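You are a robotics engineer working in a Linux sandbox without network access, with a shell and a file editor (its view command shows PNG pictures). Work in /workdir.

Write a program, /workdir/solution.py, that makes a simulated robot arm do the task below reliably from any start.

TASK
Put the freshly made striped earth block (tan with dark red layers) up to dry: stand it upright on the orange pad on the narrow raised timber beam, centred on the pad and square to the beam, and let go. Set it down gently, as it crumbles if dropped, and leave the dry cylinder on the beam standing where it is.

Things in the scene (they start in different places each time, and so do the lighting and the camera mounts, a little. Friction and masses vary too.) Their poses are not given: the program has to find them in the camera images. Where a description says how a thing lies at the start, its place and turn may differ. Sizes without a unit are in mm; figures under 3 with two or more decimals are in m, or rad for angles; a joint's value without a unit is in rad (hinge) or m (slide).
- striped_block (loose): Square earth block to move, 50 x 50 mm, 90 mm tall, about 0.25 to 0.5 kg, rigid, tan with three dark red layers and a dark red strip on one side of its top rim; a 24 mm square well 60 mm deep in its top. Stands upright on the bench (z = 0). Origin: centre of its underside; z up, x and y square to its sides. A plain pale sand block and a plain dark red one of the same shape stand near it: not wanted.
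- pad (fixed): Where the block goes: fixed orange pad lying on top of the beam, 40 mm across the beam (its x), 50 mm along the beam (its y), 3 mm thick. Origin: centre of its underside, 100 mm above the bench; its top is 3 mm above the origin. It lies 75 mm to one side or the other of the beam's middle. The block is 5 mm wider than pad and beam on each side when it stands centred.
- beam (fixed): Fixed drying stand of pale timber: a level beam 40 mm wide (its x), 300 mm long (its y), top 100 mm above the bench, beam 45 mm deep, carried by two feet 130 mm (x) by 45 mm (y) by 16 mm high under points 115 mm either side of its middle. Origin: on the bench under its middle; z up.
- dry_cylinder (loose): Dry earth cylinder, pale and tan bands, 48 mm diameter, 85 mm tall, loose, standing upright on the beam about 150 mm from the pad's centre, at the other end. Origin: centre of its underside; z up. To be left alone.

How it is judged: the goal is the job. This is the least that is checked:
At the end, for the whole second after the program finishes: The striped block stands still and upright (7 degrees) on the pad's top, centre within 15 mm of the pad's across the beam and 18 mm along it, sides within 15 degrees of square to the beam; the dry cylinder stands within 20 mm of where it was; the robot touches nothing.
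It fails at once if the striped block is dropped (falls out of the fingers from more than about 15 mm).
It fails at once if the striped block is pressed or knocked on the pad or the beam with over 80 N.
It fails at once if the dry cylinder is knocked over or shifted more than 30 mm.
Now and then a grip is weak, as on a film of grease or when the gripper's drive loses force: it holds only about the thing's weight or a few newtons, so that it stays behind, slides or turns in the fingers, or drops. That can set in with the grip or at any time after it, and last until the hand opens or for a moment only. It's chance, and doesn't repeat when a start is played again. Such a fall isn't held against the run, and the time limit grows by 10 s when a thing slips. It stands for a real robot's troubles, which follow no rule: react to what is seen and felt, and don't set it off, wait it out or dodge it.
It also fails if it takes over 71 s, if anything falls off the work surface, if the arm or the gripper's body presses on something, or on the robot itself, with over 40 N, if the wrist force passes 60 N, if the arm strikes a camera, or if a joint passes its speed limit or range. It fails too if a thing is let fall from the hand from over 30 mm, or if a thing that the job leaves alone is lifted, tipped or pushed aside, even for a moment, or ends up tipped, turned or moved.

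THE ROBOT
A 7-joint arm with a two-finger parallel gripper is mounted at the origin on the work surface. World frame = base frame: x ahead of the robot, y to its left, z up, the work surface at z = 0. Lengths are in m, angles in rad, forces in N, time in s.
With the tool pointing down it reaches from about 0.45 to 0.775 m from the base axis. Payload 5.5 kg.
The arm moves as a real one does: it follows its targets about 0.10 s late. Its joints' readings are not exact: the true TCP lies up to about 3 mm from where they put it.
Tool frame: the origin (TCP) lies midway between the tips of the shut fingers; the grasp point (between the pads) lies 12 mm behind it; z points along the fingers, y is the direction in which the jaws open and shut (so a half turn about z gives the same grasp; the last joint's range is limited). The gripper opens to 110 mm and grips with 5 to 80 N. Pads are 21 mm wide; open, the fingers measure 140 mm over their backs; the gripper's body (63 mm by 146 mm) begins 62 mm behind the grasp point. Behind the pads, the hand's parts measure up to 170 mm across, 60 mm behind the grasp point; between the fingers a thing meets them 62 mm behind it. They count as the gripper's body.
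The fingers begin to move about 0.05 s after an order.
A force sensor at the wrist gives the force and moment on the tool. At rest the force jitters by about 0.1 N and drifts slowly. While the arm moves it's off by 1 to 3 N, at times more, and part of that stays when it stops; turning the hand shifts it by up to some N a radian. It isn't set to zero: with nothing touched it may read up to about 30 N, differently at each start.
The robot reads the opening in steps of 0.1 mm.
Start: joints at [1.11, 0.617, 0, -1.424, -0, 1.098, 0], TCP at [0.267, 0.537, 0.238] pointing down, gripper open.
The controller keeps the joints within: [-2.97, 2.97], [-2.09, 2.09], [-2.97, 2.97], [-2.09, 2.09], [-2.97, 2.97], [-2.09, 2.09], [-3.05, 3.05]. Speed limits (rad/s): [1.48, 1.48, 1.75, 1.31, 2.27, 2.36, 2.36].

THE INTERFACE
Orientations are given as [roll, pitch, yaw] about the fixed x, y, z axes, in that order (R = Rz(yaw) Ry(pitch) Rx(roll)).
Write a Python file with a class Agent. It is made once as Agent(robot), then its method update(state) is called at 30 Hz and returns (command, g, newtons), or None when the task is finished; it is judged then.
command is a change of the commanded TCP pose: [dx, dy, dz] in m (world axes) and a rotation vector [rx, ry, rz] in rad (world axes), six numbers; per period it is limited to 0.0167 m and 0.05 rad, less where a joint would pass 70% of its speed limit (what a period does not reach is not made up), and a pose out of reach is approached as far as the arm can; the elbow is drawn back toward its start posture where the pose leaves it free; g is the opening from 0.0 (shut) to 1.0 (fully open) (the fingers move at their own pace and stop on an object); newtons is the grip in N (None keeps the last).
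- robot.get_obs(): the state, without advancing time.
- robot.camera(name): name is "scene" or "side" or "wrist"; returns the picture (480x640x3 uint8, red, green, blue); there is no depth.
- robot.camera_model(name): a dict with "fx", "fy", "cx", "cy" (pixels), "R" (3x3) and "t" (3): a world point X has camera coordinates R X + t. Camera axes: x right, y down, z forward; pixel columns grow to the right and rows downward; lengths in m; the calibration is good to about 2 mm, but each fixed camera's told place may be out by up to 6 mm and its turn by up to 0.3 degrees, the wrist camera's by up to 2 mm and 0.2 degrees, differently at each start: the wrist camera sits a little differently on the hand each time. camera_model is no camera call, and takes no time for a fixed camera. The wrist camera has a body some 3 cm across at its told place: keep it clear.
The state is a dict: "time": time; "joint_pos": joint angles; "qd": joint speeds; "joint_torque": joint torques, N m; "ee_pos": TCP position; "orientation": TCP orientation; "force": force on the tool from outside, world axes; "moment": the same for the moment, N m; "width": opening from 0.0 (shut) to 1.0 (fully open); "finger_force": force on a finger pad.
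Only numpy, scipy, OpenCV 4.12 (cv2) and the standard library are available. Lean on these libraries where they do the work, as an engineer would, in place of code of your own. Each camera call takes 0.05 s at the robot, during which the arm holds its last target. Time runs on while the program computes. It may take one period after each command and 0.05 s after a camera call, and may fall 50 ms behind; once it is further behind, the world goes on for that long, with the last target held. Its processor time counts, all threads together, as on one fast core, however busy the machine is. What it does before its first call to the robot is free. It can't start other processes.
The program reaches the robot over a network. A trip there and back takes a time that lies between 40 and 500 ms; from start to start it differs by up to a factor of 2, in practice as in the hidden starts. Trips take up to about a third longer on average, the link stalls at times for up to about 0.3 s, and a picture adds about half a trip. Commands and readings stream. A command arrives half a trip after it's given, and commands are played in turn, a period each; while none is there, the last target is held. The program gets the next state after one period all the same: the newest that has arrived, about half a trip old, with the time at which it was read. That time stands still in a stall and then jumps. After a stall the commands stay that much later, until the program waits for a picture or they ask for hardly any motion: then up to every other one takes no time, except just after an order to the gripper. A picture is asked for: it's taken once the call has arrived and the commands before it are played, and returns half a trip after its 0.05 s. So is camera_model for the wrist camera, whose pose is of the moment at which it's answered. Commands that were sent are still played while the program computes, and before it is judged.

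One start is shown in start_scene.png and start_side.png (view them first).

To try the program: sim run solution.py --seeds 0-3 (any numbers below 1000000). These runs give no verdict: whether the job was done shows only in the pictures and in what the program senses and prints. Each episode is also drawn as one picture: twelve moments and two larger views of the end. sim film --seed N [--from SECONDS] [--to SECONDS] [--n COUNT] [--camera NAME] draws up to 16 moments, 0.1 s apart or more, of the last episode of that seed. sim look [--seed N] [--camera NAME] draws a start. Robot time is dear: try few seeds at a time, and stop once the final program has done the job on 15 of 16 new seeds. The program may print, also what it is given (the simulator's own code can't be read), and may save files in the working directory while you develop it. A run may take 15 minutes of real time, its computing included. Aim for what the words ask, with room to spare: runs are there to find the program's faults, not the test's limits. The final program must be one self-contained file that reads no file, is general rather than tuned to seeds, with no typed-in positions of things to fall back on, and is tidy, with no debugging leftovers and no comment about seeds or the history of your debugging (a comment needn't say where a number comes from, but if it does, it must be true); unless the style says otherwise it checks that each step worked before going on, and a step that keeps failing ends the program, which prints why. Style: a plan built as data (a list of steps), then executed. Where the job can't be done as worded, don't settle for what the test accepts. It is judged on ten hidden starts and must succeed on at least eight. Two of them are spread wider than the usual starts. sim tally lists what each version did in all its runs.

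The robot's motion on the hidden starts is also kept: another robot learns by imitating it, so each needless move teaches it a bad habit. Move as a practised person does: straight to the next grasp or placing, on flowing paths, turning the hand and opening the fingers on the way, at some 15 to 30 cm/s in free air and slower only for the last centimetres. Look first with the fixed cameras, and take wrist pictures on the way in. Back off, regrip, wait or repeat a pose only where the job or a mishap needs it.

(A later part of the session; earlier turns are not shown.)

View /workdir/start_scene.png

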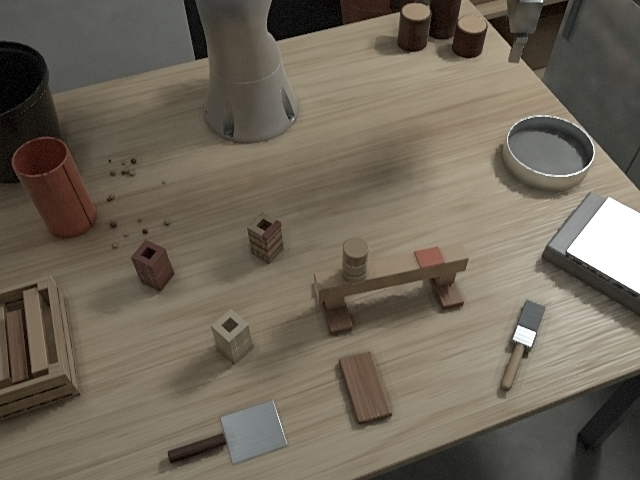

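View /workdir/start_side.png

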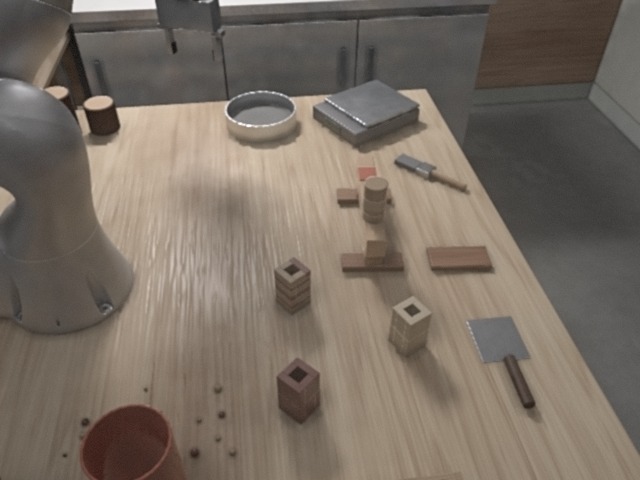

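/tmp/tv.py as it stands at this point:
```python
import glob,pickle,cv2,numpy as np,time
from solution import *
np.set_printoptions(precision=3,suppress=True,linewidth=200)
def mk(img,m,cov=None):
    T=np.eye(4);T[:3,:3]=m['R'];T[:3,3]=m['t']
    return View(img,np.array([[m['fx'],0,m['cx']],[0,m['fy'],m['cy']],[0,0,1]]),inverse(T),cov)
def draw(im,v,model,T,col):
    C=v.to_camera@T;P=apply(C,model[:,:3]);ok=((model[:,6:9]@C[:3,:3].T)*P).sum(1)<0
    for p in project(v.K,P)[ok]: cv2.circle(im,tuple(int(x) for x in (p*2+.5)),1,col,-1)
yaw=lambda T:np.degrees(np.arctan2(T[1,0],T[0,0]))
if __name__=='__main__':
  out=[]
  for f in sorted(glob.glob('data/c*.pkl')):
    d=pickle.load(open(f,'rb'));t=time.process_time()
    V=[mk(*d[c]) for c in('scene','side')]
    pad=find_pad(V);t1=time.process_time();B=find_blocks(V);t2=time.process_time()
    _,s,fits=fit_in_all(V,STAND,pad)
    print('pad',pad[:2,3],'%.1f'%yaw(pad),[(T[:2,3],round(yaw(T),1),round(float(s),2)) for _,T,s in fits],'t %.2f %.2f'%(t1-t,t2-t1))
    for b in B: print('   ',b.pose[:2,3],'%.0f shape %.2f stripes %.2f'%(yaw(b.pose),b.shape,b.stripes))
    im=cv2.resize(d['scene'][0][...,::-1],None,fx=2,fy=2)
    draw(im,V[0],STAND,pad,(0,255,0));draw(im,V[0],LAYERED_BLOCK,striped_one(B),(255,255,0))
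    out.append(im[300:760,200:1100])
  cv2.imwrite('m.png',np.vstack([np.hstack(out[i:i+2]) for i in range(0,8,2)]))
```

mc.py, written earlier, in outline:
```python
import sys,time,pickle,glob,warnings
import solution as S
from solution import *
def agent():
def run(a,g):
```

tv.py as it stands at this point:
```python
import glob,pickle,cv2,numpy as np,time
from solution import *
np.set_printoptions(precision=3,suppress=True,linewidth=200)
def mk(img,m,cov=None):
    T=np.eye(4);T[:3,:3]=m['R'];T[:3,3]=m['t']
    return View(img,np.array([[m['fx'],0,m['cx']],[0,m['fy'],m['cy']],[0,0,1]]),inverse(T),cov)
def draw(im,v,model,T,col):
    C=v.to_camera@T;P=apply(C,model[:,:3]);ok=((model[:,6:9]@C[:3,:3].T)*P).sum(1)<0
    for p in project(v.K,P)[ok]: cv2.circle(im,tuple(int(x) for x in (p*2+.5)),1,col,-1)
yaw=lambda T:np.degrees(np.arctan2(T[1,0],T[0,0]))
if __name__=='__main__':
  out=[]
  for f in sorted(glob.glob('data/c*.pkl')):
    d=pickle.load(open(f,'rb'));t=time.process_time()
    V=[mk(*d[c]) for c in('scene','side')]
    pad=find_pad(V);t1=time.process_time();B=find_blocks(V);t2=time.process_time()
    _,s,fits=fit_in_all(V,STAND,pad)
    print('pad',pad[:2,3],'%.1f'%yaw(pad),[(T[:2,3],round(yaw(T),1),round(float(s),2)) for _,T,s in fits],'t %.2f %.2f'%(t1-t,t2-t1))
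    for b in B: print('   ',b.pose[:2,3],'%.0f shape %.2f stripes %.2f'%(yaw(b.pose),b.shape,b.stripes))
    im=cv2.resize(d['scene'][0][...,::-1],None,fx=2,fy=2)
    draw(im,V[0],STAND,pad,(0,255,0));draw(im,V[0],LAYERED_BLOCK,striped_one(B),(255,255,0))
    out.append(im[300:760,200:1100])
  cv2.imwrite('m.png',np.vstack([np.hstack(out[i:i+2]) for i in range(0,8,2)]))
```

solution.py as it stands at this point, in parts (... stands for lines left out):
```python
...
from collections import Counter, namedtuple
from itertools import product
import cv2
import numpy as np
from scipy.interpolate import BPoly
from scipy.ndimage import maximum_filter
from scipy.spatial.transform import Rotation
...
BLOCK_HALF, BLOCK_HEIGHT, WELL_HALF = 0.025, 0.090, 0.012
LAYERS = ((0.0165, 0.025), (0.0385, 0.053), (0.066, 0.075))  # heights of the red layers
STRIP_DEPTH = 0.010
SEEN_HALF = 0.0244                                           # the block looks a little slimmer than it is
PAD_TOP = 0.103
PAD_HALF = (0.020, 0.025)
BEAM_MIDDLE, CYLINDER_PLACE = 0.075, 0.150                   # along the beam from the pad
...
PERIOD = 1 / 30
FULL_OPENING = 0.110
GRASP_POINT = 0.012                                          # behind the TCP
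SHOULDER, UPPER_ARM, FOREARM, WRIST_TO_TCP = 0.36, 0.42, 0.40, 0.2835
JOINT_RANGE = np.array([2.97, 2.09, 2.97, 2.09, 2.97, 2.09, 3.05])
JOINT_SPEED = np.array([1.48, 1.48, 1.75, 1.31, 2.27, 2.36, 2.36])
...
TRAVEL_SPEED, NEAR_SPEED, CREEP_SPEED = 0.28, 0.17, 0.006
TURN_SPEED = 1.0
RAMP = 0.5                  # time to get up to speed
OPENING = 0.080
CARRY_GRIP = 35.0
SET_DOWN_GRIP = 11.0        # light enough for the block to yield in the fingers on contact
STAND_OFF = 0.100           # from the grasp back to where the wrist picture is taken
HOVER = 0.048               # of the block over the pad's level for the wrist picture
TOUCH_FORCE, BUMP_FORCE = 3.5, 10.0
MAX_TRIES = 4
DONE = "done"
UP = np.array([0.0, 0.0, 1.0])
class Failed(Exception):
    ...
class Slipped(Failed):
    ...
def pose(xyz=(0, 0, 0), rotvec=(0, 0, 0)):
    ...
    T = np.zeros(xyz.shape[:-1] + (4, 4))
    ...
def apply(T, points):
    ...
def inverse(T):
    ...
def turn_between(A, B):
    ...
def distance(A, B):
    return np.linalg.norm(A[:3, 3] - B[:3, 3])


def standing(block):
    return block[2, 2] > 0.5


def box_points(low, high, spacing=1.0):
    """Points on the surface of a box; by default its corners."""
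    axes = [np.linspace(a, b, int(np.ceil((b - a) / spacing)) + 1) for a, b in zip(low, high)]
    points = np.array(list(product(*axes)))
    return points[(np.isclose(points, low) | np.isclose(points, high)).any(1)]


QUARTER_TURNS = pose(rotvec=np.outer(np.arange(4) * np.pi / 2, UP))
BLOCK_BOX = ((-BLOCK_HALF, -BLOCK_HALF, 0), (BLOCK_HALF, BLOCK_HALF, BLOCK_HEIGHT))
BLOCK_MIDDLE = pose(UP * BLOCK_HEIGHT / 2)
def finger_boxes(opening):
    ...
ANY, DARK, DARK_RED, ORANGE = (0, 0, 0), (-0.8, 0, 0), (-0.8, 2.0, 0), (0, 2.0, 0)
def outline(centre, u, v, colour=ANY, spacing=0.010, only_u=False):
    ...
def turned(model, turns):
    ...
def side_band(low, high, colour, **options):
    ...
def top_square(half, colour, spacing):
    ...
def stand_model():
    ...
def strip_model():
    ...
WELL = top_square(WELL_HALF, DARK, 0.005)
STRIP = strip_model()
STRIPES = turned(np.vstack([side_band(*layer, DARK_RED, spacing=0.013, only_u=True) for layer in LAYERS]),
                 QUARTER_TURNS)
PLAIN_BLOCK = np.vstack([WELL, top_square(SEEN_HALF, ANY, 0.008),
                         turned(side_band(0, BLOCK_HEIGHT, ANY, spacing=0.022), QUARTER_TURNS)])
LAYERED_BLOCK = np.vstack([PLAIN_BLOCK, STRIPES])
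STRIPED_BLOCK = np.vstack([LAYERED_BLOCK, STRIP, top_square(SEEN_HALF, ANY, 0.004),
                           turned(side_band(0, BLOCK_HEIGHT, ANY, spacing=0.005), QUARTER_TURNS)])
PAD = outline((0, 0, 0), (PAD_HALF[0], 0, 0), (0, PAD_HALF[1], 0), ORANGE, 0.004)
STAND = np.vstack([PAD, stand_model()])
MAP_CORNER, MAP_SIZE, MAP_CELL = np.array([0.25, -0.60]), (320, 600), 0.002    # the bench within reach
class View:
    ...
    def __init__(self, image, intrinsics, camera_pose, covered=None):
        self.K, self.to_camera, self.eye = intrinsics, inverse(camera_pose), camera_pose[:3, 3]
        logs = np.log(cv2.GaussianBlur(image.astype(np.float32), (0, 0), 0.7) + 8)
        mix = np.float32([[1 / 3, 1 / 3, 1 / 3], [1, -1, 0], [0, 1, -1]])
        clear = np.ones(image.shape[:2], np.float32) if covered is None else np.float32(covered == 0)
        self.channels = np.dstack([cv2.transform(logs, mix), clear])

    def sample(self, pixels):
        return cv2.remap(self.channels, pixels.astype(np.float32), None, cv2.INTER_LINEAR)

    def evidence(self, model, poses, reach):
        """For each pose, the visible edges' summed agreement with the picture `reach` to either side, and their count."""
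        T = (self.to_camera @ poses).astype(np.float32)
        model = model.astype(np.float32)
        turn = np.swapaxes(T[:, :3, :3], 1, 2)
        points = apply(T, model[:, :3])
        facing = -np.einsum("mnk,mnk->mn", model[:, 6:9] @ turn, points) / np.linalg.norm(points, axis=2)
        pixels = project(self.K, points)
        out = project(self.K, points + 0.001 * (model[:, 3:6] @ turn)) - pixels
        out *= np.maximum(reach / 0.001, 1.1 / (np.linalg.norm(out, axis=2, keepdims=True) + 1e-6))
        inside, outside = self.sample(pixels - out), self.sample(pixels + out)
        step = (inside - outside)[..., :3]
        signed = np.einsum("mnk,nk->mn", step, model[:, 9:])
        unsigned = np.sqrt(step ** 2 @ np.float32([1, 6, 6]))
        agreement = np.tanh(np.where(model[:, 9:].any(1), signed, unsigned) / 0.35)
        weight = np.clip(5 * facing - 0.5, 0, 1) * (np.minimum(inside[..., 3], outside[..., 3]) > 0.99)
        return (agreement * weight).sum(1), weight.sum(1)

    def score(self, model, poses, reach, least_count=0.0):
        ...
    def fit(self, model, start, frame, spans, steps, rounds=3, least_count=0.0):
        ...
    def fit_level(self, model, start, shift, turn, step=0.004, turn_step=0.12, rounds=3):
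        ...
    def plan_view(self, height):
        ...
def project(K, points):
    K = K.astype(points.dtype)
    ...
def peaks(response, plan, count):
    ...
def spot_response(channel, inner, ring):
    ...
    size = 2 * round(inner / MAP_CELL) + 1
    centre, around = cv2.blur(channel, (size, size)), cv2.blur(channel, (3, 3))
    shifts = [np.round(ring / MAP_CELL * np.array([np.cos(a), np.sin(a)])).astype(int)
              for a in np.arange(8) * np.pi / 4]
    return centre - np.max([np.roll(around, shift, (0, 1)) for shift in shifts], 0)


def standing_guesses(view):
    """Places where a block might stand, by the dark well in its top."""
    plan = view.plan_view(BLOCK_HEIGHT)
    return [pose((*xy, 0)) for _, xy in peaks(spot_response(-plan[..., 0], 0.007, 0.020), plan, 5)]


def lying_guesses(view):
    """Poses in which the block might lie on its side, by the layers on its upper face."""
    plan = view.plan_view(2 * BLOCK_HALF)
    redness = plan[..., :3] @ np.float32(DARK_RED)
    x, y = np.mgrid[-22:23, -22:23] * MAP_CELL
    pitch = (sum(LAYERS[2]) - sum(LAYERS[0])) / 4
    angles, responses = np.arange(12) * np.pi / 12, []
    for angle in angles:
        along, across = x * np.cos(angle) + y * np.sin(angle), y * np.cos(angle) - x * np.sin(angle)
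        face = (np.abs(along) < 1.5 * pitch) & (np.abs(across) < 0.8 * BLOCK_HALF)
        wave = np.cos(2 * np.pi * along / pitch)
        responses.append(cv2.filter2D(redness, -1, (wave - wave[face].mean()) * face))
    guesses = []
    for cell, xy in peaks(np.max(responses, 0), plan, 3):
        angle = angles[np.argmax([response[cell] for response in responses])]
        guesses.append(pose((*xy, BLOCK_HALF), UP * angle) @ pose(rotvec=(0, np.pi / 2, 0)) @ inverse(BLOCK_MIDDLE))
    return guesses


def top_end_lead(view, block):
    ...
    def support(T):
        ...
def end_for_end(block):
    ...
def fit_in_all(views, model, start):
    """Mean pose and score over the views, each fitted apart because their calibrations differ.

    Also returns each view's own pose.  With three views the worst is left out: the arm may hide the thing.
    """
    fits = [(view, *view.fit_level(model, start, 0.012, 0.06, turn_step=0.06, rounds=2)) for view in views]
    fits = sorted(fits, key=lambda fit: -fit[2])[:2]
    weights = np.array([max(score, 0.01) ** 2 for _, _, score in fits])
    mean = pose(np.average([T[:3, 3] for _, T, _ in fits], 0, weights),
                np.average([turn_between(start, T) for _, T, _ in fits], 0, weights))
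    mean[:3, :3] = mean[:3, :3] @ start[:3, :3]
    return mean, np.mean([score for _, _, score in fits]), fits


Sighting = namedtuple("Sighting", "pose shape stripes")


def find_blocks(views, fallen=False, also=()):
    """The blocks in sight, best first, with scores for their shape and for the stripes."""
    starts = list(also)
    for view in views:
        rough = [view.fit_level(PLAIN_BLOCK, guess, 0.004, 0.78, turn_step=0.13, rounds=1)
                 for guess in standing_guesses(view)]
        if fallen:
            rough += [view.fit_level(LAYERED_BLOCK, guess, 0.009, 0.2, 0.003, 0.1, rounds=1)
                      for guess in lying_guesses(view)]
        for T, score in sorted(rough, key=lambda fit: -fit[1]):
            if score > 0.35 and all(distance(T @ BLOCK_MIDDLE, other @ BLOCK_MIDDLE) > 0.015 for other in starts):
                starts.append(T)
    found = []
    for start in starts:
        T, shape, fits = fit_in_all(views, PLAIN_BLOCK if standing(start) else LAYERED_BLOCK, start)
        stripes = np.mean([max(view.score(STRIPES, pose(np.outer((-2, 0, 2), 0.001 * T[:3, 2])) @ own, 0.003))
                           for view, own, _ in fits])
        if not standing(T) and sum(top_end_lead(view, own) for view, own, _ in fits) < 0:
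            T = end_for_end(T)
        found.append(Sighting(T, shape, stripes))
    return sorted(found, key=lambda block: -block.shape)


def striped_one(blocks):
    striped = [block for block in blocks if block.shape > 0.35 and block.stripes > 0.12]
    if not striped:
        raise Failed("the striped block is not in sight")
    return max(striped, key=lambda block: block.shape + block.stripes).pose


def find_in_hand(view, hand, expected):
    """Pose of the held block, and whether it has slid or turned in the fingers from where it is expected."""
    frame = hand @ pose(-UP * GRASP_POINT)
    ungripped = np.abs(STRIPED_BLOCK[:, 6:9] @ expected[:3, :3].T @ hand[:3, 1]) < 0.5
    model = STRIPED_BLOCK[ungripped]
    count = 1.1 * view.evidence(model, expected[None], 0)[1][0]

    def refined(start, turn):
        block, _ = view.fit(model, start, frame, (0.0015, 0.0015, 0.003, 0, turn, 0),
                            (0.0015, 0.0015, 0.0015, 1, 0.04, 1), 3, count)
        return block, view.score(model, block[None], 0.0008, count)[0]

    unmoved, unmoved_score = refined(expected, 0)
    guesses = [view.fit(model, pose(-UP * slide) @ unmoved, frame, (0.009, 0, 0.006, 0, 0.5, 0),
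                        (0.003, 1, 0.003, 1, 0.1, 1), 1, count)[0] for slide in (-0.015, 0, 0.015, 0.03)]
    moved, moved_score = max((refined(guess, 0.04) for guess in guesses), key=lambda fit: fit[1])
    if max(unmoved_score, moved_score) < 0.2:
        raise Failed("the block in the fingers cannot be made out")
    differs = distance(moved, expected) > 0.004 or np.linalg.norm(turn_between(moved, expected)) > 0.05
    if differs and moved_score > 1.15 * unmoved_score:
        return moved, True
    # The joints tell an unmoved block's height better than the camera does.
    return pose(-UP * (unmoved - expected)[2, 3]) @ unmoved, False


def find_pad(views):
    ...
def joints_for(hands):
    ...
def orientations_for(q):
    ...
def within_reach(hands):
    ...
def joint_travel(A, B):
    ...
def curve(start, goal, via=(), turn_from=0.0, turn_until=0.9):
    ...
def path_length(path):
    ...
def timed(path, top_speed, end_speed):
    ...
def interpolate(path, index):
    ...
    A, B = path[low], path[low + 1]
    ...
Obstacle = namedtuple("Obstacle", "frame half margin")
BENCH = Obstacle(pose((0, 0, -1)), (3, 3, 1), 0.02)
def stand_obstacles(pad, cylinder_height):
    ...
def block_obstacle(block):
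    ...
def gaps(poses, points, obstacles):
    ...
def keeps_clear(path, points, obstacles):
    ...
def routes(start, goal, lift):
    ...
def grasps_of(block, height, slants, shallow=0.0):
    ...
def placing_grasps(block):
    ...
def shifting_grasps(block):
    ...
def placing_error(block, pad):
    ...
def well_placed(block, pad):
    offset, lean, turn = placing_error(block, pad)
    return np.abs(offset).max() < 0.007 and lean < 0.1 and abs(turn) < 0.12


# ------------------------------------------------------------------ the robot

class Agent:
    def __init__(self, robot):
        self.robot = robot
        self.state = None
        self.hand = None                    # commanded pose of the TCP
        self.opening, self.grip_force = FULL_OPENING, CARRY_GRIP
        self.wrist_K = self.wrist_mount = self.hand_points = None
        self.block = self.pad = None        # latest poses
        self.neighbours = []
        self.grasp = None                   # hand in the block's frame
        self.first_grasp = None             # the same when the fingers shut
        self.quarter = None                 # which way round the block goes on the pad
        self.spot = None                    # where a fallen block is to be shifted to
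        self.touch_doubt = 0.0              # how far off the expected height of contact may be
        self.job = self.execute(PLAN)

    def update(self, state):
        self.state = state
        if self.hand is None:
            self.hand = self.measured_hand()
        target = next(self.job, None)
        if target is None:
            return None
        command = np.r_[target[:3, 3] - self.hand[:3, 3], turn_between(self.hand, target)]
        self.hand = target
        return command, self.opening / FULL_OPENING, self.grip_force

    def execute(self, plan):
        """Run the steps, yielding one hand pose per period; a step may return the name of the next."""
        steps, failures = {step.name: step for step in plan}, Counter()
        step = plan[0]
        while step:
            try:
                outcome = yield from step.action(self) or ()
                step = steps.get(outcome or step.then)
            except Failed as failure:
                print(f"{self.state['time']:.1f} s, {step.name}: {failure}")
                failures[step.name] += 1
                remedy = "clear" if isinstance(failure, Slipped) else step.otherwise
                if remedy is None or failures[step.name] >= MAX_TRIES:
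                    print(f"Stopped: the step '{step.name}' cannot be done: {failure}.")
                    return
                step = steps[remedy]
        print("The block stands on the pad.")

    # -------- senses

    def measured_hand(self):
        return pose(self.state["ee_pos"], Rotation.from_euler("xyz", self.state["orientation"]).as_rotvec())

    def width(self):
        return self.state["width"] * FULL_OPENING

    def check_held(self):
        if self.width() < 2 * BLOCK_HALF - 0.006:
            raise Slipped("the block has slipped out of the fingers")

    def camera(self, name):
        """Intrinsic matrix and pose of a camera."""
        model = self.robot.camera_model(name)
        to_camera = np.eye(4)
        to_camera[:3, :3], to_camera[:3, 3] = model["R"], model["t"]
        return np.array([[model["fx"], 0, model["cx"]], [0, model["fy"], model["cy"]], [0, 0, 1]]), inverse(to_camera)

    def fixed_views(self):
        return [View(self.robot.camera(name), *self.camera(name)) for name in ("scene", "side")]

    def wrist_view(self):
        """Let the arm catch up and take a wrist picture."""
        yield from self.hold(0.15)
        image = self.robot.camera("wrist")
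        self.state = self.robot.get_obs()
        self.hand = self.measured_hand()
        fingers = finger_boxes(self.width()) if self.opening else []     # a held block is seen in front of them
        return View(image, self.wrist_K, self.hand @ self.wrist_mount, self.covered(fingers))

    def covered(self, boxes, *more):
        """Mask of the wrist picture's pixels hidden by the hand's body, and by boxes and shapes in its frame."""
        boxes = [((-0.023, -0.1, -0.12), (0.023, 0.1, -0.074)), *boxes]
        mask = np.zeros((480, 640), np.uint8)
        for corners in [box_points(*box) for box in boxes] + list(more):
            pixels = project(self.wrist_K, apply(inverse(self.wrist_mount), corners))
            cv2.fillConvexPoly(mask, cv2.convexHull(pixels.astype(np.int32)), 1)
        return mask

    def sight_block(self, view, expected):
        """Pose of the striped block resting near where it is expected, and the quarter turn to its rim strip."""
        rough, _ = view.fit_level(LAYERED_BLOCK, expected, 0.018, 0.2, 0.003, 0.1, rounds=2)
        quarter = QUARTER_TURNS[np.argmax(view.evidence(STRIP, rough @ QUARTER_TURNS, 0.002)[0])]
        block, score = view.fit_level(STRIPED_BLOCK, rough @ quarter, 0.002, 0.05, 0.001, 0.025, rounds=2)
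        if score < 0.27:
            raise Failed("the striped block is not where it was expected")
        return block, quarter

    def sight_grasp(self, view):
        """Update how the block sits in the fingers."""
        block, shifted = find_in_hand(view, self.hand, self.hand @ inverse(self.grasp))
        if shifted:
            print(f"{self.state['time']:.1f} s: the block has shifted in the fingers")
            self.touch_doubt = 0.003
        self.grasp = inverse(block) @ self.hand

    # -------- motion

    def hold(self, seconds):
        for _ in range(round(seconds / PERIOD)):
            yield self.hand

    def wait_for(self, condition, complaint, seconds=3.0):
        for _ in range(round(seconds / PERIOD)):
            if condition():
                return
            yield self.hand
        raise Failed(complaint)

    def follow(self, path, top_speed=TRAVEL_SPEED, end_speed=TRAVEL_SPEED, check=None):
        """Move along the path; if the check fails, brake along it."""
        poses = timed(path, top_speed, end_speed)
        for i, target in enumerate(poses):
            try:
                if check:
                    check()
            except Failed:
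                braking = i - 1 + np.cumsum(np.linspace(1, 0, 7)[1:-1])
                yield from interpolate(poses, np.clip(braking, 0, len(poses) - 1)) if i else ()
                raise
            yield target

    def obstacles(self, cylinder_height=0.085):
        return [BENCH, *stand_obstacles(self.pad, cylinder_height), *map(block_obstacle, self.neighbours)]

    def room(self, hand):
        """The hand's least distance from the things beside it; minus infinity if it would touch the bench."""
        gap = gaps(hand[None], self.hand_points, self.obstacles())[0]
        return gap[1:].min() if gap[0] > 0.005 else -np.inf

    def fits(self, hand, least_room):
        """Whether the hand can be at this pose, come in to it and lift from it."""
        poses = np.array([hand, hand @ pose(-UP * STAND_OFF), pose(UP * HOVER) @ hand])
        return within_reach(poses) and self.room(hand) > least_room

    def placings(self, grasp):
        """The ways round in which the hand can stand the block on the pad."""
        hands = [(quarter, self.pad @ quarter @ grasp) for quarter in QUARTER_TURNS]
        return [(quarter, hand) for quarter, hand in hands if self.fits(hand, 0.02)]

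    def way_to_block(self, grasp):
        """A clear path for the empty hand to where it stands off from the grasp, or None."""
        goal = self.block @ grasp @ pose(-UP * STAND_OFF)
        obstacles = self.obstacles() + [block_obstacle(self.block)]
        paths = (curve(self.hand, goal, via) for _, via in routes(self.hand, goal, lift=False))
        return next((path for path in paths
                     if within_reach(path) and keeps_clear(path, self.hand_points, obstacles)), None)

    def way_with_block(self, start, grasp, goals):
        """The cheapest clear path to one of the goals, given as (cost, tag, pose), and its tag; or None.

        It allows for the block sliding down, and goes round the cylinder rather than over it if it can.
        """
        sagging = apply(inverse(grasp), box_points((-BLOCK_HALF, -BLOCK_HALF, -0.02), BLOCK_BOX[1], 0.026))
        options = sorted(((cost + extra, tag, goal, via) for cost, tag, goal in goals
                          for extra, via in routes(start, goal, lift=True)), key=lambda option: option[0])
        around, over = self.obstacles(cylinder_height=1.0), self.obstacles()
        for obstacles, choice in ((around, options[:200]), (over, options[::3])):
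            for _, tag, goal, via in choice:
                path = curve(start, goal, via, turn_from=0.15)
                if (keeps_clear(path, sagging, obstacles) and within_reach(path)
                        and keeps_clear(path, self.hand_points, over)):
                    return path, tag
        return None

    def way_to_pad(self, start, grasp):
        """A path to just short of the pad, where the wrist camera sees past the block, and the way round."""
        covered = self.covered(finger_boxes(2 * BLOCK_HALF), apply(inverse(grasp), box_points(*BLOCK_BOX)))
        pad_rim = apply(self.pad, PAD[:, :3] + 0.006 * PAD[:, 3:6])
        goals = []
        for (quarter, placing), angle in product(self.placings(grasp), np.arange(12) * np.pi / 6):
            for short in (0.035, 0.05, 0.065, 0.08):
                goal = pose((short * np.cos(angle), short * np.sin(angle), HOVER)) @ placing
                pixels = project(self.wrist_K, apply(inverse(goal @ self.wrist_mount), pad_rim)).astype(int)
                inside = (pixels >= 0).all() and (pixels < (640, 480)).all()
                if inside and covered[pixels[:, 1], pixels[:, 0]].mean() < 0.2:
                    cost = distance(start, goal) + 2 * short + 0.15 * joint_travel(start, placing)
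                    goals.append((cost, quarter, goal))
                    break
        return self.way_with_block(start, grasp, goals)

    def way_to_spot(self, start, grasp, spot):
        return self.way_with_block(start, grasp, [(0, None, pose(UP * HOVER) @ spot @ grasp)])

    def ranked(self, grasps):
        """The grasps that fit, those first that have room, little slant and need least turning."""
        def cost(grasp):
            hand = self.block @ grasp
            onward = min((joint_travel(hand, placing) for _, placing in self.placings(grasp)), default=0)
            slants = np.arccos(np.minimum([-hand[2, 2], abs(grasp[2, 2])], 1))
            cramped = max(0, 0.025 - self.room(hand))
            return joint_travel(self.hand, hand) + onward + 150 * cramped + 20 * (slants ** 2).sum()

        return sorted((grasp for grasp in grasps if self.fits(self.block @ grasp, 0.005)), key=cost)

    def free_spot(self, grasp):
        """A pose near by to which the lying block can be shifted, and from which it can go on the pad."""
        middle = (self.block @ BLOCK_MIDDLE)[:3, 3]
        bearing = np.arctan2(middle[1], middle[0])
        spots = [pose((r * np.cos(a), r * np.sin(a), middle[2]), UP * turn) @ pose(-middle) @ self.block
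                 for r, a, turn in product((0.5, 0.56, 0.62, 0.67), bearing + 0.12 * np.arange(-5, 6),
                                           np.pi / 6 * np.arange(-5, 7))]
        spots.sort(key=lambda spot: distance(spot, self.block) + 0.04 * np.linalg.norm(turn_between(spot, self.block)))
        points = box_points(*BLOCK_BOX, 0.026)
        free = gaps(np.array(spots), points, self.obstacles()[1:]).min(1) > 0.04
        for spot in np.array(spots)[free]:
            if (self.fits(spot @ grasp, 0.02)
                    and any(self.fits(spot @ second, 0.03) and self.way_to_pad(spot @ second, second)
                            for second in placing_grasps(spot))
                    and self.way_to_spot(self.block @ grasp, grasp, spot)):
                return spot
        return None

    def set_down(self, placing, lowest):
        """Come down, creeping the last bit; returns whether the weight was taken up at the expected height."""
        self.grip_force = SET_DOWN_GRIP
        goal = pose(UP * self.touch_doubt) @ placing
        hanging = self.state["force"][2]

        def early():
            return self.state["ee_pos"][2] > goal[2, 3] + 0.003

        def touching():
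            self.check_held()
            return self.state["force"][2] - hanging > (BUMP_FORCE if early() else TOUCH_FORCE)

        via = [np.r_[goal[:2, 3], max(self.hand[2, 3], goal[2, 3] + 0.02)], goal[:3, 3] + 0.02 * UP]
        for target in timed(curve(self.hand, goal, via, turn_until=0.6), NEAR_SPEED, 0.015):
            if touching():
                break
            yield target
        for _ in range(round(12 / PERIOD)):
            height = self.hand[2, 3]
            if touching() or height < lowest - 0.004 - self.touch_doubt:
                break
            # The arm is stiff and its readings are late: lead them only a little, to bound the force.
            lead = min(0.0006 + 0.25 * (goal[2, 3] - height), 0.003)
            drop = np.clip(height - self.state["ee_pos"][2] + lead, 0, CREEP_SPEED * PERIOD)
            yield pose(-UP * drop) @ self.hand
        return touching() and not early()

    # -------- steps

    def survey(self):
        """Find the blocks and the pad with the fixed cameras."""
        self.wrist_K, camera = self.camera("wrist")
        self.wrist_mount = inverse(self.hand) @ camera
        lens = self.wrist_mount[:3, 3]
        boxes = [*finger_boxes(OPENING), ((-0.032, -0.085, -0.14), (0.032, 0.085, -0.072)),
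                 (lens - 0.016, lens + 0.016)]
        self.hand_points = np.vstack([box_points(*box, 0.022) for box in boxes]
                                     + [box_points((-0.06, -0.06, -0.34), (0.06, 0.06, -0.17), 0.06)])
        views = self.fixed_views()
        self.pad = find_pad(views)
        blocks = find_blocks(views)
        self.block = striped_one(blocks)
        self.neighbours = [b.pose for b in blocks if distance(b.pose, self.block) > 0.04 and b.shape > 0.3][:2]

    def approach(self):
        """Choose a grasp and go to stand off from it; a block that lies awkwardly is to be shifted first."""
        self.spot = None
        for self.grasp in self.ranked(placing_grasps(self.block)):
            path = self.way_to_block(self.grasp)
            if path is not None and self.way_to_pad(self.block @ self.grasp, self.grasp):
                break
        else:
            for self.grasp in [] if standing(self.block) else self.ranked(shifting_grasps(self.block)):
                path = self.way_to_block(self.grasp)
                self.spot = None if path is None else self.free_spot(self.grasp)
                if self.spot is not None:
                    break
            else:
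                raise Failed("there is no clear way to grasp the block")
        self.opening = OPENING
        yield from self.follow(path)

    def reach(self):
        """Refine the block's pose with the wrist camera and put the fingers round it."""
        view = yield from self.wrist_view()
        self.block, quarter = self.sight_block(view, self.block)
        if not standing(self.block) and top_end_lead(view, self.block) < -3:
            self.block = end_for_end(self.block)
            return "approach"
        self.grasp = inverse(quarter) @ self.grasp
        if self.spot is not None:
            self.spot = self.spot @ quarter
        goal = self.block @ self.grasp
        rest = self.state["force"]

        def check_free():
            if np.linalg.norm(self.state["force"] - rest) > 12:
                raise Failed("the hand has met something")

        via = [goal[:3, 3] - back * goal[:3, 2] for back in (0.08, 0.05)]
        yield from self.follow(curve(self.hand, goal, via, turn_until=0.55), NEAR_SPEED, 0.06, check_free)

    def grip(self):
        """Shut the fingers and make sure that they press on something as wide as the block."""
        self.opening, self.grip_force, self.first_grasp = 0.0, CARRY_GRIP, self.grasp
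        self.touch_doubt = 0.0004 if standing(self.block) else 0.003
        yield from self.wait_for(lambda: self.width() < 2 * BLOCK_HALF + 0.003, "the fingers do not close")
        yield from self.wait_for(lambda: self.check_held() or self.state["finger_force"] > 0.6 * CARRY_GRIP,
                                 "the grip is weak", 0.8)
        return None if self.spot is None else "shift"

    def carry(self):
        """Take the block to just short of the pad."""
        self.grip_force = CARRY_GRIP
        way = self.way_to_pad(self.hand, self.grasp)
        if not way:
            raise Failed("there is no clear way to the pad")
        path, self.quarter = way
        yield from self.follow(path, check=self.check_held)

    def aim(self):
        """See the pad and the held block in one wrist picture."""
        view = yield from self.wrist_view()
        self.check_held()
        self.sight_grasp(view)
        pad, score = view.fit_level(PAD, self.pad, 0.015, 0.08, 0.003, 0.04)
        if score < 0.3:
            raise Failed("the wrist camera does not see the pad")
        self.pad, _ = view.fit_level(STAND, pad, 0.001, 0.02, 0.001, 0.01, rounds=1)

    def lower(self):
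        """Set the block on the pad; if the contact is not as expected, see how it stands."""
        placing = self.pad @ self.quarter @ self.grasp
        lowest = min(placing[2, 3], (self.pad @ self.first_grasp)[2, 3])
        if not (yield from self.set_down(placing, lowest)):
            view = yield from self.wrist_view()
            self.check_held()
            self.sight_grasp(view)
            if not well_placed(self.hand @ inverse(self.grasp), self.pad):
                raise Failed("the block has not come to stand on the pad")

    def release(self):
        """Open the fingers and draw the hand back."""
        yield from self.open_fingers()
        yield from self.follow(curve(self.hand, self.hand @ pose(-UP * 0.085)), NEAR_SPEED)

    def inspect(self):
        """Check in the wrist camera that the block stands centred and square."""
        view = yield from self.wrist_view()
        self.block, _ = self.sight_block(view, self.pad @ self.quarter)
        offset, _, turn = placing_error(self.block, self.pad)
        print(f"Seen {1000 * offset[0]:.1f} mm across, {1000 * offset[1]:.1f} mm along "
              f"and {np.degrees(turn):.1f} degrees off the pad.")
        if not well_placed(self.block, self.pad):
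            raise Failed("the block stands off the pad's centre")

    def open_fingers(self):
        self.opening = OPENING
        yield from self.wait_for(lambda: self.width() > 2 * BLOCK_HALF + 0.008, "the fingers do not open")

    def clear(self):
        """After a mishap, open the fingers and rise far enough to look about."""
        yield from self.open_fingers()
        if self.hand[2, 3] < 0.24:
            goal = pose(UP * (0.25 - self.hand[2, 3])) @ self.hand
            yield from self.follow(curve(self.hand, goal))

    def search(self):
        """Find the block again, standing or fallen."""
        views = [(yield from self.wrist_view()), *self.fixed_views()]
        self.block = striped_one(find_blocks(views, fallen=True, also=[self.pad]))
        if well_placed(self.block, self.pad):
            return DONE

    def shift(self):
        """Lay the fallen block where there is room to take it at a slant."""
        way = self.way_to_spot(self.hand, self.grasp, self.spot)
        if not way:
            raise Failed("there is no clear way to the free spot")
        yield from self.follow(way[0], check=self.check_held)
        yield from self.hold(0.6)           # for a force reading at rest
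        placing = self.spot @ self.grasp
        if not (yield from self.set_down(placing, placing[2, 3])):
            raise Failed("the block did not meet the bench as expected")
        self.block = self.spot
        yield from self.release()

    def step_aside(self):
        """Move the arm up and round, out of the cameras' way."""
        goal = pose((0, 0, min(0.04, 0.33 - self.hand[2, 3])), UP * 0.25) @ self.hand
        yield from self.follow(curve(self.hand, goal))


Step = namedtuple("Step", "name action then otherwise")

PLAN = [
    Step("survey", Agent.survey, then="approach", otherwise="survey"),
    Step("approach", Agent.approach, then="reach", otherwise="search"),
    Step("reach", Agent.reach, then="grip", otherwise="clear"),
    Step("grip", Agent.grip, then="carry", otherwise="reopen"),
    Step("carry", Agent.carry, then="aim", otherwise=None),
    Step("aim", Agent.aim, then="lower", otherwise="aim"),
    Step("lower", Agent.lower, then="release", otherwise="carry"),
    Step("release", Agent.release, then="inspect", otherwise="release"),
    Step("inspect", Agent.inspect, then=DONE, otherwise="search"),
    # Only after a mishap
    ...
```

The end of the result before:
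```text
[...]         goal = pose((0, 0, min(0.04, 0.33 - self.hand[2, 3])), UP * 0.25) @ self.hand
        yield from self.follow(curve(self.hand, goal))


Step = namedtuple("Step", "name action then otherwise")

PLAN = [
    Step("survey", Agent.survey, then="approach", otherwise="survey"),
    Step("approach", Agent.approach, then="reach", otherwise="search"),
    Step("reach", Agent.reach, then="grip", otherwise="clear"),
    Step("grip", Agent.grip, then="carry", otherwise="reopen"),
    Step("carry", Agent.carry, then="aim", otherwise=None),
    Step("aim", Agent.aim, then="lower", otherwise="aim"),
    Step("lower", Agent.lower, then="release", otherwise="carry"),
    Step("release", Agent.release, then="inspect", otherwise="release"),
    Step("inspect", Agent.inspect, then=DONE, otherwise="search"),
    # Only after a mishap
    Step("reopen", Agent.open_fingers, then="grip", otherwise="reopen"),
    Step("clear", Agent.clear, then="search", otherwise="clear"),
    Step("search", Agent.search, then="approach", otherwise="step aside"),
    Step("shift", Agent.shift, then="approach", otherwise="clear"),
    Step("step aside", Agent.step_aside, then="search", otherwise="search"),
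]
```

```bash
cd /workdir; python - <<'E'
s=open('solution.py').read()
def rep(a,b,n=1):
    global s
    assert s.count(a)==n,a
    s=s.replace(a,b)
def between(a,b,new):
    global s
    i=s.index(a);j=s.index(b,i);s=s[:i]+new+s[j:]
between("def standing_guesses","def lying_guesses",'''def standing_guesses(view, level):
    """Places where a block might stand at this level, by the dark well in its top."""
    plan = view.plan_view(level + BLOCK_HEIGHT)
    return [pose((*xy, level)) for _, xy in peaks(spot_response(-plan[..., 0], 0.007, 0.020), plan, 6)]


''')
rep('''def lying_guesses(view):
    """Poses in which the block might lie on its side, by the layers on its upper face."""
    plan = view.plan_view(2 * BLOCK_HALF)''','''def lying_guesses(view, level):
    """Poses in which the block might lie on its side at this level, by the layers on its upper face."""
    plan = view.plan_view(level + 2 * BLOCK_HALF)''')
rep("        guesses.append(pose((*xy, BLOCK_HALF), UP * angle) @ pose(rotvec=(0, np.pi / 2, 0)) @ inverse(BLOCK_MIDDLE))",
"        middle = pose((*xy, level + BLOCK_HALF), UP * angle) @ pose(rotvec=(0, np.pi / 2, 0))\n        guesses.append(middle @ inverse(BLOCK_MIDDLE))")
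rep('''    fits = [(view, *view.fit_level(model, start, 0.012''','''    views = [view for view in views if view.shows(start[:3, 3])] or views
    fits = [(view, *view.fit_level(model, start, 0.012''')
rep('''    def evidence(self''','''    def shows(self, point):
        return self.sample(project(self.K, apply(self.to_camera, point[None]))[None])[0, 0, 3] > 0.99

    def evidence(self''')
between("def find_blocks(","        for T, score in sorted(rough",'''def first_guesses(view):
    return standing_guesses(view, 0)


def guesses_after_fall(view, pad):
    """The block may stand or lie, on the bench or on the beam."""
    def over_beam(block):
        across, along, _ = (inverse(pad) @ block @ BLOCK_MIDDLE)[:3, 3]
        return abs(across) < 0.03 and abs(along - BEAM_MIDDLE) < 0.16

    on_beam = filter(over_beam, standing_guesses(view, PAD_TOP) + lying_guesses(view, PAD_TOP))
    return [*standing_guesses(view, 0), *lying_guesses(view, 0), *on_beam, pad]


def find_blocks(views, guesses):
    """The blocks near `guesses(view)`, best first, with scores for their shape and for the stripes."""
    starts = []
    for view in views:
        rough = [view.fit_level(PLAIN_BLOCK, guess, 0.004, 0.78, turn_step=0.13, rounds=1) if standing(guess)
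                 else view.fit_level(LAYERED_BLOCK, guess, 0.009, 0.2, 0.003, 0.1, rounds=1)
                 for guess in guesses(view)]
''')
rep('''            if score > 0.35 and all(distance(T @ BLOCK_MIDDLE, other @ BLOCK_MIDDLE) > 0.015 for other in starts):
''','''            new = all(distance(T @ BLOCK_MIDDLE, other @ BLOCK_MIDDLE) > 0.015 for other in starts)
            if new and score > 0.35:
''')
rep('''def find_in_hand(''','''def plain_ones(blocks):
    return [block.pose for block in blocks if block.shape > 0.35 and block.stripes <= 0.12
            and standing(block.pose) and on_bench(block.pose)][:2]


def find_in_hand(''')
rep('''def box_points(''','''def on_bench(block):
    return block[2, 3] < PAD_TOP / 2


def box_points(''')
rep('''        blocks = find_blocks(views)
        self.block = striped_one(blocks)
        self.neighbours = [b.pose for b in blocks if distance(b.pose, self.block) > 0.04 and b.shape > 0.3][:2]
''','''        blocks = find_blocks(views, first_guesses)
        self.block, self.neighbours = striped_one(blocks), plain_ones(blocks)
''')
rep('''        self.block = striped_one(find_blocks(views, fallen=True, also=[self.pad]))
        if well_placed(self.block, self.pad):
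            return DONE
''','''        blocks = find_blocks(views, lambda view: guesses_after_fall(view, self.pad))
        self.block = striped_one(blocks)
        return DONE if well_placed(self.block, self.pad) else None
''')
rep("0.0004 if standing(self.block) else 0.003","0.0004 if standing(self.block) and on_bench(self.block) else 0.003")
between('''        self.spot = None
        for self.grasp''',"        self.opening = OPENING\n        yield from self.follow(path)",'''        self.grasp, path, self.spot = self.choose_grasp()
''')
rep('''    def set_down(self''','''    def choose_grasp(self):
        """The grasp, the path to it and, if the block must be shifted first, the spot for that."""
        for grasp in self.ranked(placing_grasps(self.block)):
            path = self.way_to_block(grasp)
            if path is not None and self.way_to_pad(self.block @ grasp, grasp):
                return grasp, path, None
        if not standing(self.block):
            for grasp in self.ranked(shifting_grasps(self.block)):
                path = self.way_to_block(grasp)
                spot = None if path is None else self.free_spot(grasp)
                if spot is not None:
                    return grasp, path, spot
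        raise Failed("there is no clear way to grasp the block")

    def set_down(self''')
rep("middle[2]), UP * turn)","BLOCK_HALF), UP * turn)")
rep('''        yield from self.wait_for(lambda: self.check_held() or self.state["finger_force"] > 0.6 * CARRY_GRIP,
                                 "the grip is weak", 0.8)
''','''
        def firm():
            self.check_held()
            return self.state["finger_force"] > 0.6 * CARRY_GRIP

        yield from self.wait_for(firm, "the grip is weak", 0.8)
''')
rep('''                    cost = distance(start, goal) + 2 * short + 0.15 * joint_travel(start, placing)
''','''                    overshoot = max(0, distance(start, goal) - distance(start, pose(UP * HOVER) @ placing))
                    cost = distance(start, goal) + 2 * short + 5 * overshoot + 0.15 * joint_travel(start, placing)
''')
rep("view.fit_level(PAD, self.pad, 0.015,","view.fit_level(PAD, self.pad, 0.018,")
rep("if self.hand[2, 3] < 0.24:","if self.hand[2, 3] < 0.22:")
rep('then=DONE, otherwise="search")','then=DONE, otherwise="clear")')
rep('''    def open_fingers(self):
''','''    def open_fingers(self):
        """Open the fingers and make sure that they have let go."""
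''')
rep("        self.K, self.to_camera, self.eye = intrinsics, inverse(camera_pose), camera_pose[:3, 3]","        self.K, self.to_camera = intrinsics, inverse(camera_pose)")
rep("    # -------- motion\n","    # -------- moving and choosing ways\n")
open('solution.py','w').write(s)
t=open('tv.py').read().replace("find_blocks(V)","find_blocks(V,first_guesses)");open('tv.py','w').write(t)
E
export OMP_NUM_THREADS=1; python tv.py | grep -v "shape 0.[0-2]" | cut -c1-60 | tail -24; cat > mc3.py <<'E'
from mc import *
out=[]
for i in range(24):
    a=layout(np.random.default_rng(i),0);P=run(a,a.approach());a.hand=a.block@a.grasp;Q=run(a,a.carry())
    im=np.full((330,480,3),255,np.uint8);px=lambda p:np.int32(np.c_[(p[:,1]+.5)*430,(p[:,0]-.15)*430])
    for o in a.obstacles()[1:]+[block_obstacle(a.block)]:
        h=np.array(o.half);cv2.polylines(im,[cv2.convexHull(px(apply(o.frame,box_points(-h,h))))],True,(90,90,90))
    cv2.polylines(im,[px(P[:,:3,3])],False,(255,0,0));cv2.polylines(im,[px(np.vstack([Q[:,:3,3],a.pad[:3,3]]))],False,(0,0,255))
    q=joints_for(np.array([P[0],P[-1],Q[-1]]))[:,6]
    cv2.putText(im,'q7 %s zmax %.2f %.2f'%(q.round(1),P[:,2,3].max(),Q[:,2,3].max()),(5,320),0,.5,(0,0,0));out.append(im)
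cv2.imwrite('m.png',np.vstack([np.hstack(out[i:i+4]) for i in range(0,20,4)]))
E
python mc3.py; python mc.py 0 100; awk 'length>120' solution.py
```

View /workdir/m.png

```text
    [ 0.529 -0.188] 11 shape 0.63 stripes 0.28
    [ 0.448 -0.588] 7 shape 0.41 stripes 0.06
pad [0.547 0.165] -12.2 [(array([0.547, 0.163]), np.float64(
    [ 0.468 -0.145] 30 shape 0.74 stripes -0.07
    [ 0.534 -0.26 ] 38 shape 0.61 stripes 0.26
    [ 0.456 -0.307] 17 shape 0.59 stripes 0.03
    [ 0.45  -0.586] 30 shape 0.39 stripes 0.03
pad [0.432 0.07 ] -7.0 [(array([0.432, 0.061]), np.float64(-
    [ 0.46  -0.344] -26 shape 0.80 stripes -0.07
    [ 0.707 -0.133] -8 shape 0.60 stripes 0.33
    [ 0.493 -0.103] 32 shape 0.59 stripes -0.04
pad [0.622 0.225] 165.3 [(array([0.623, 0.227]), np.float64(
    [ 0.641 -0.202] 5 shape 0.69 stripes -0.04
    [ 0.457 -0.036] -28 shape 0.68 stripes 0.38
    [ 0.467 -0.28 ] 15 shape 0.61 stripes -0.02
pad [0.484 0.318] -164.5 [(array([0.489, 0.323]), np.float64
    [ 0.476 -0.357] -5 shape 0.77 stripes -0.06
    [ 0.514 -0.014] -9 shape 0.63 stripes 0.38
    [ 0.603 -0.222] -11 shape 0.57 stripes -0.03
    [ 0.616 -0.583] 34 shape 0.43 stripes 0.02
pad [0.468 0.34 ] -165.5 [(array([0.47 , 0.339]), np.float64
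    [ 0.412 -0.171] 15 shape 0.70 stripes -0.04
    [ 0.651 -0.205] 43 shape 0.64 stripes 0.24
    [ 0.479 -0.315] -19 shape 0.54 stripes -0.03
Counter({'ok': 100})
[[0.277 0.114 3.533 2.4   1.202 0.   ]
 [0.622 0.411 4.067 3.17  1.356 0.   ]
 [1.481 1.353 4.367 3.9   1.611 0.   ]]
        """For each pose, the visible edges' summed agreement with the picture `reach` to either side, and their count."""
```

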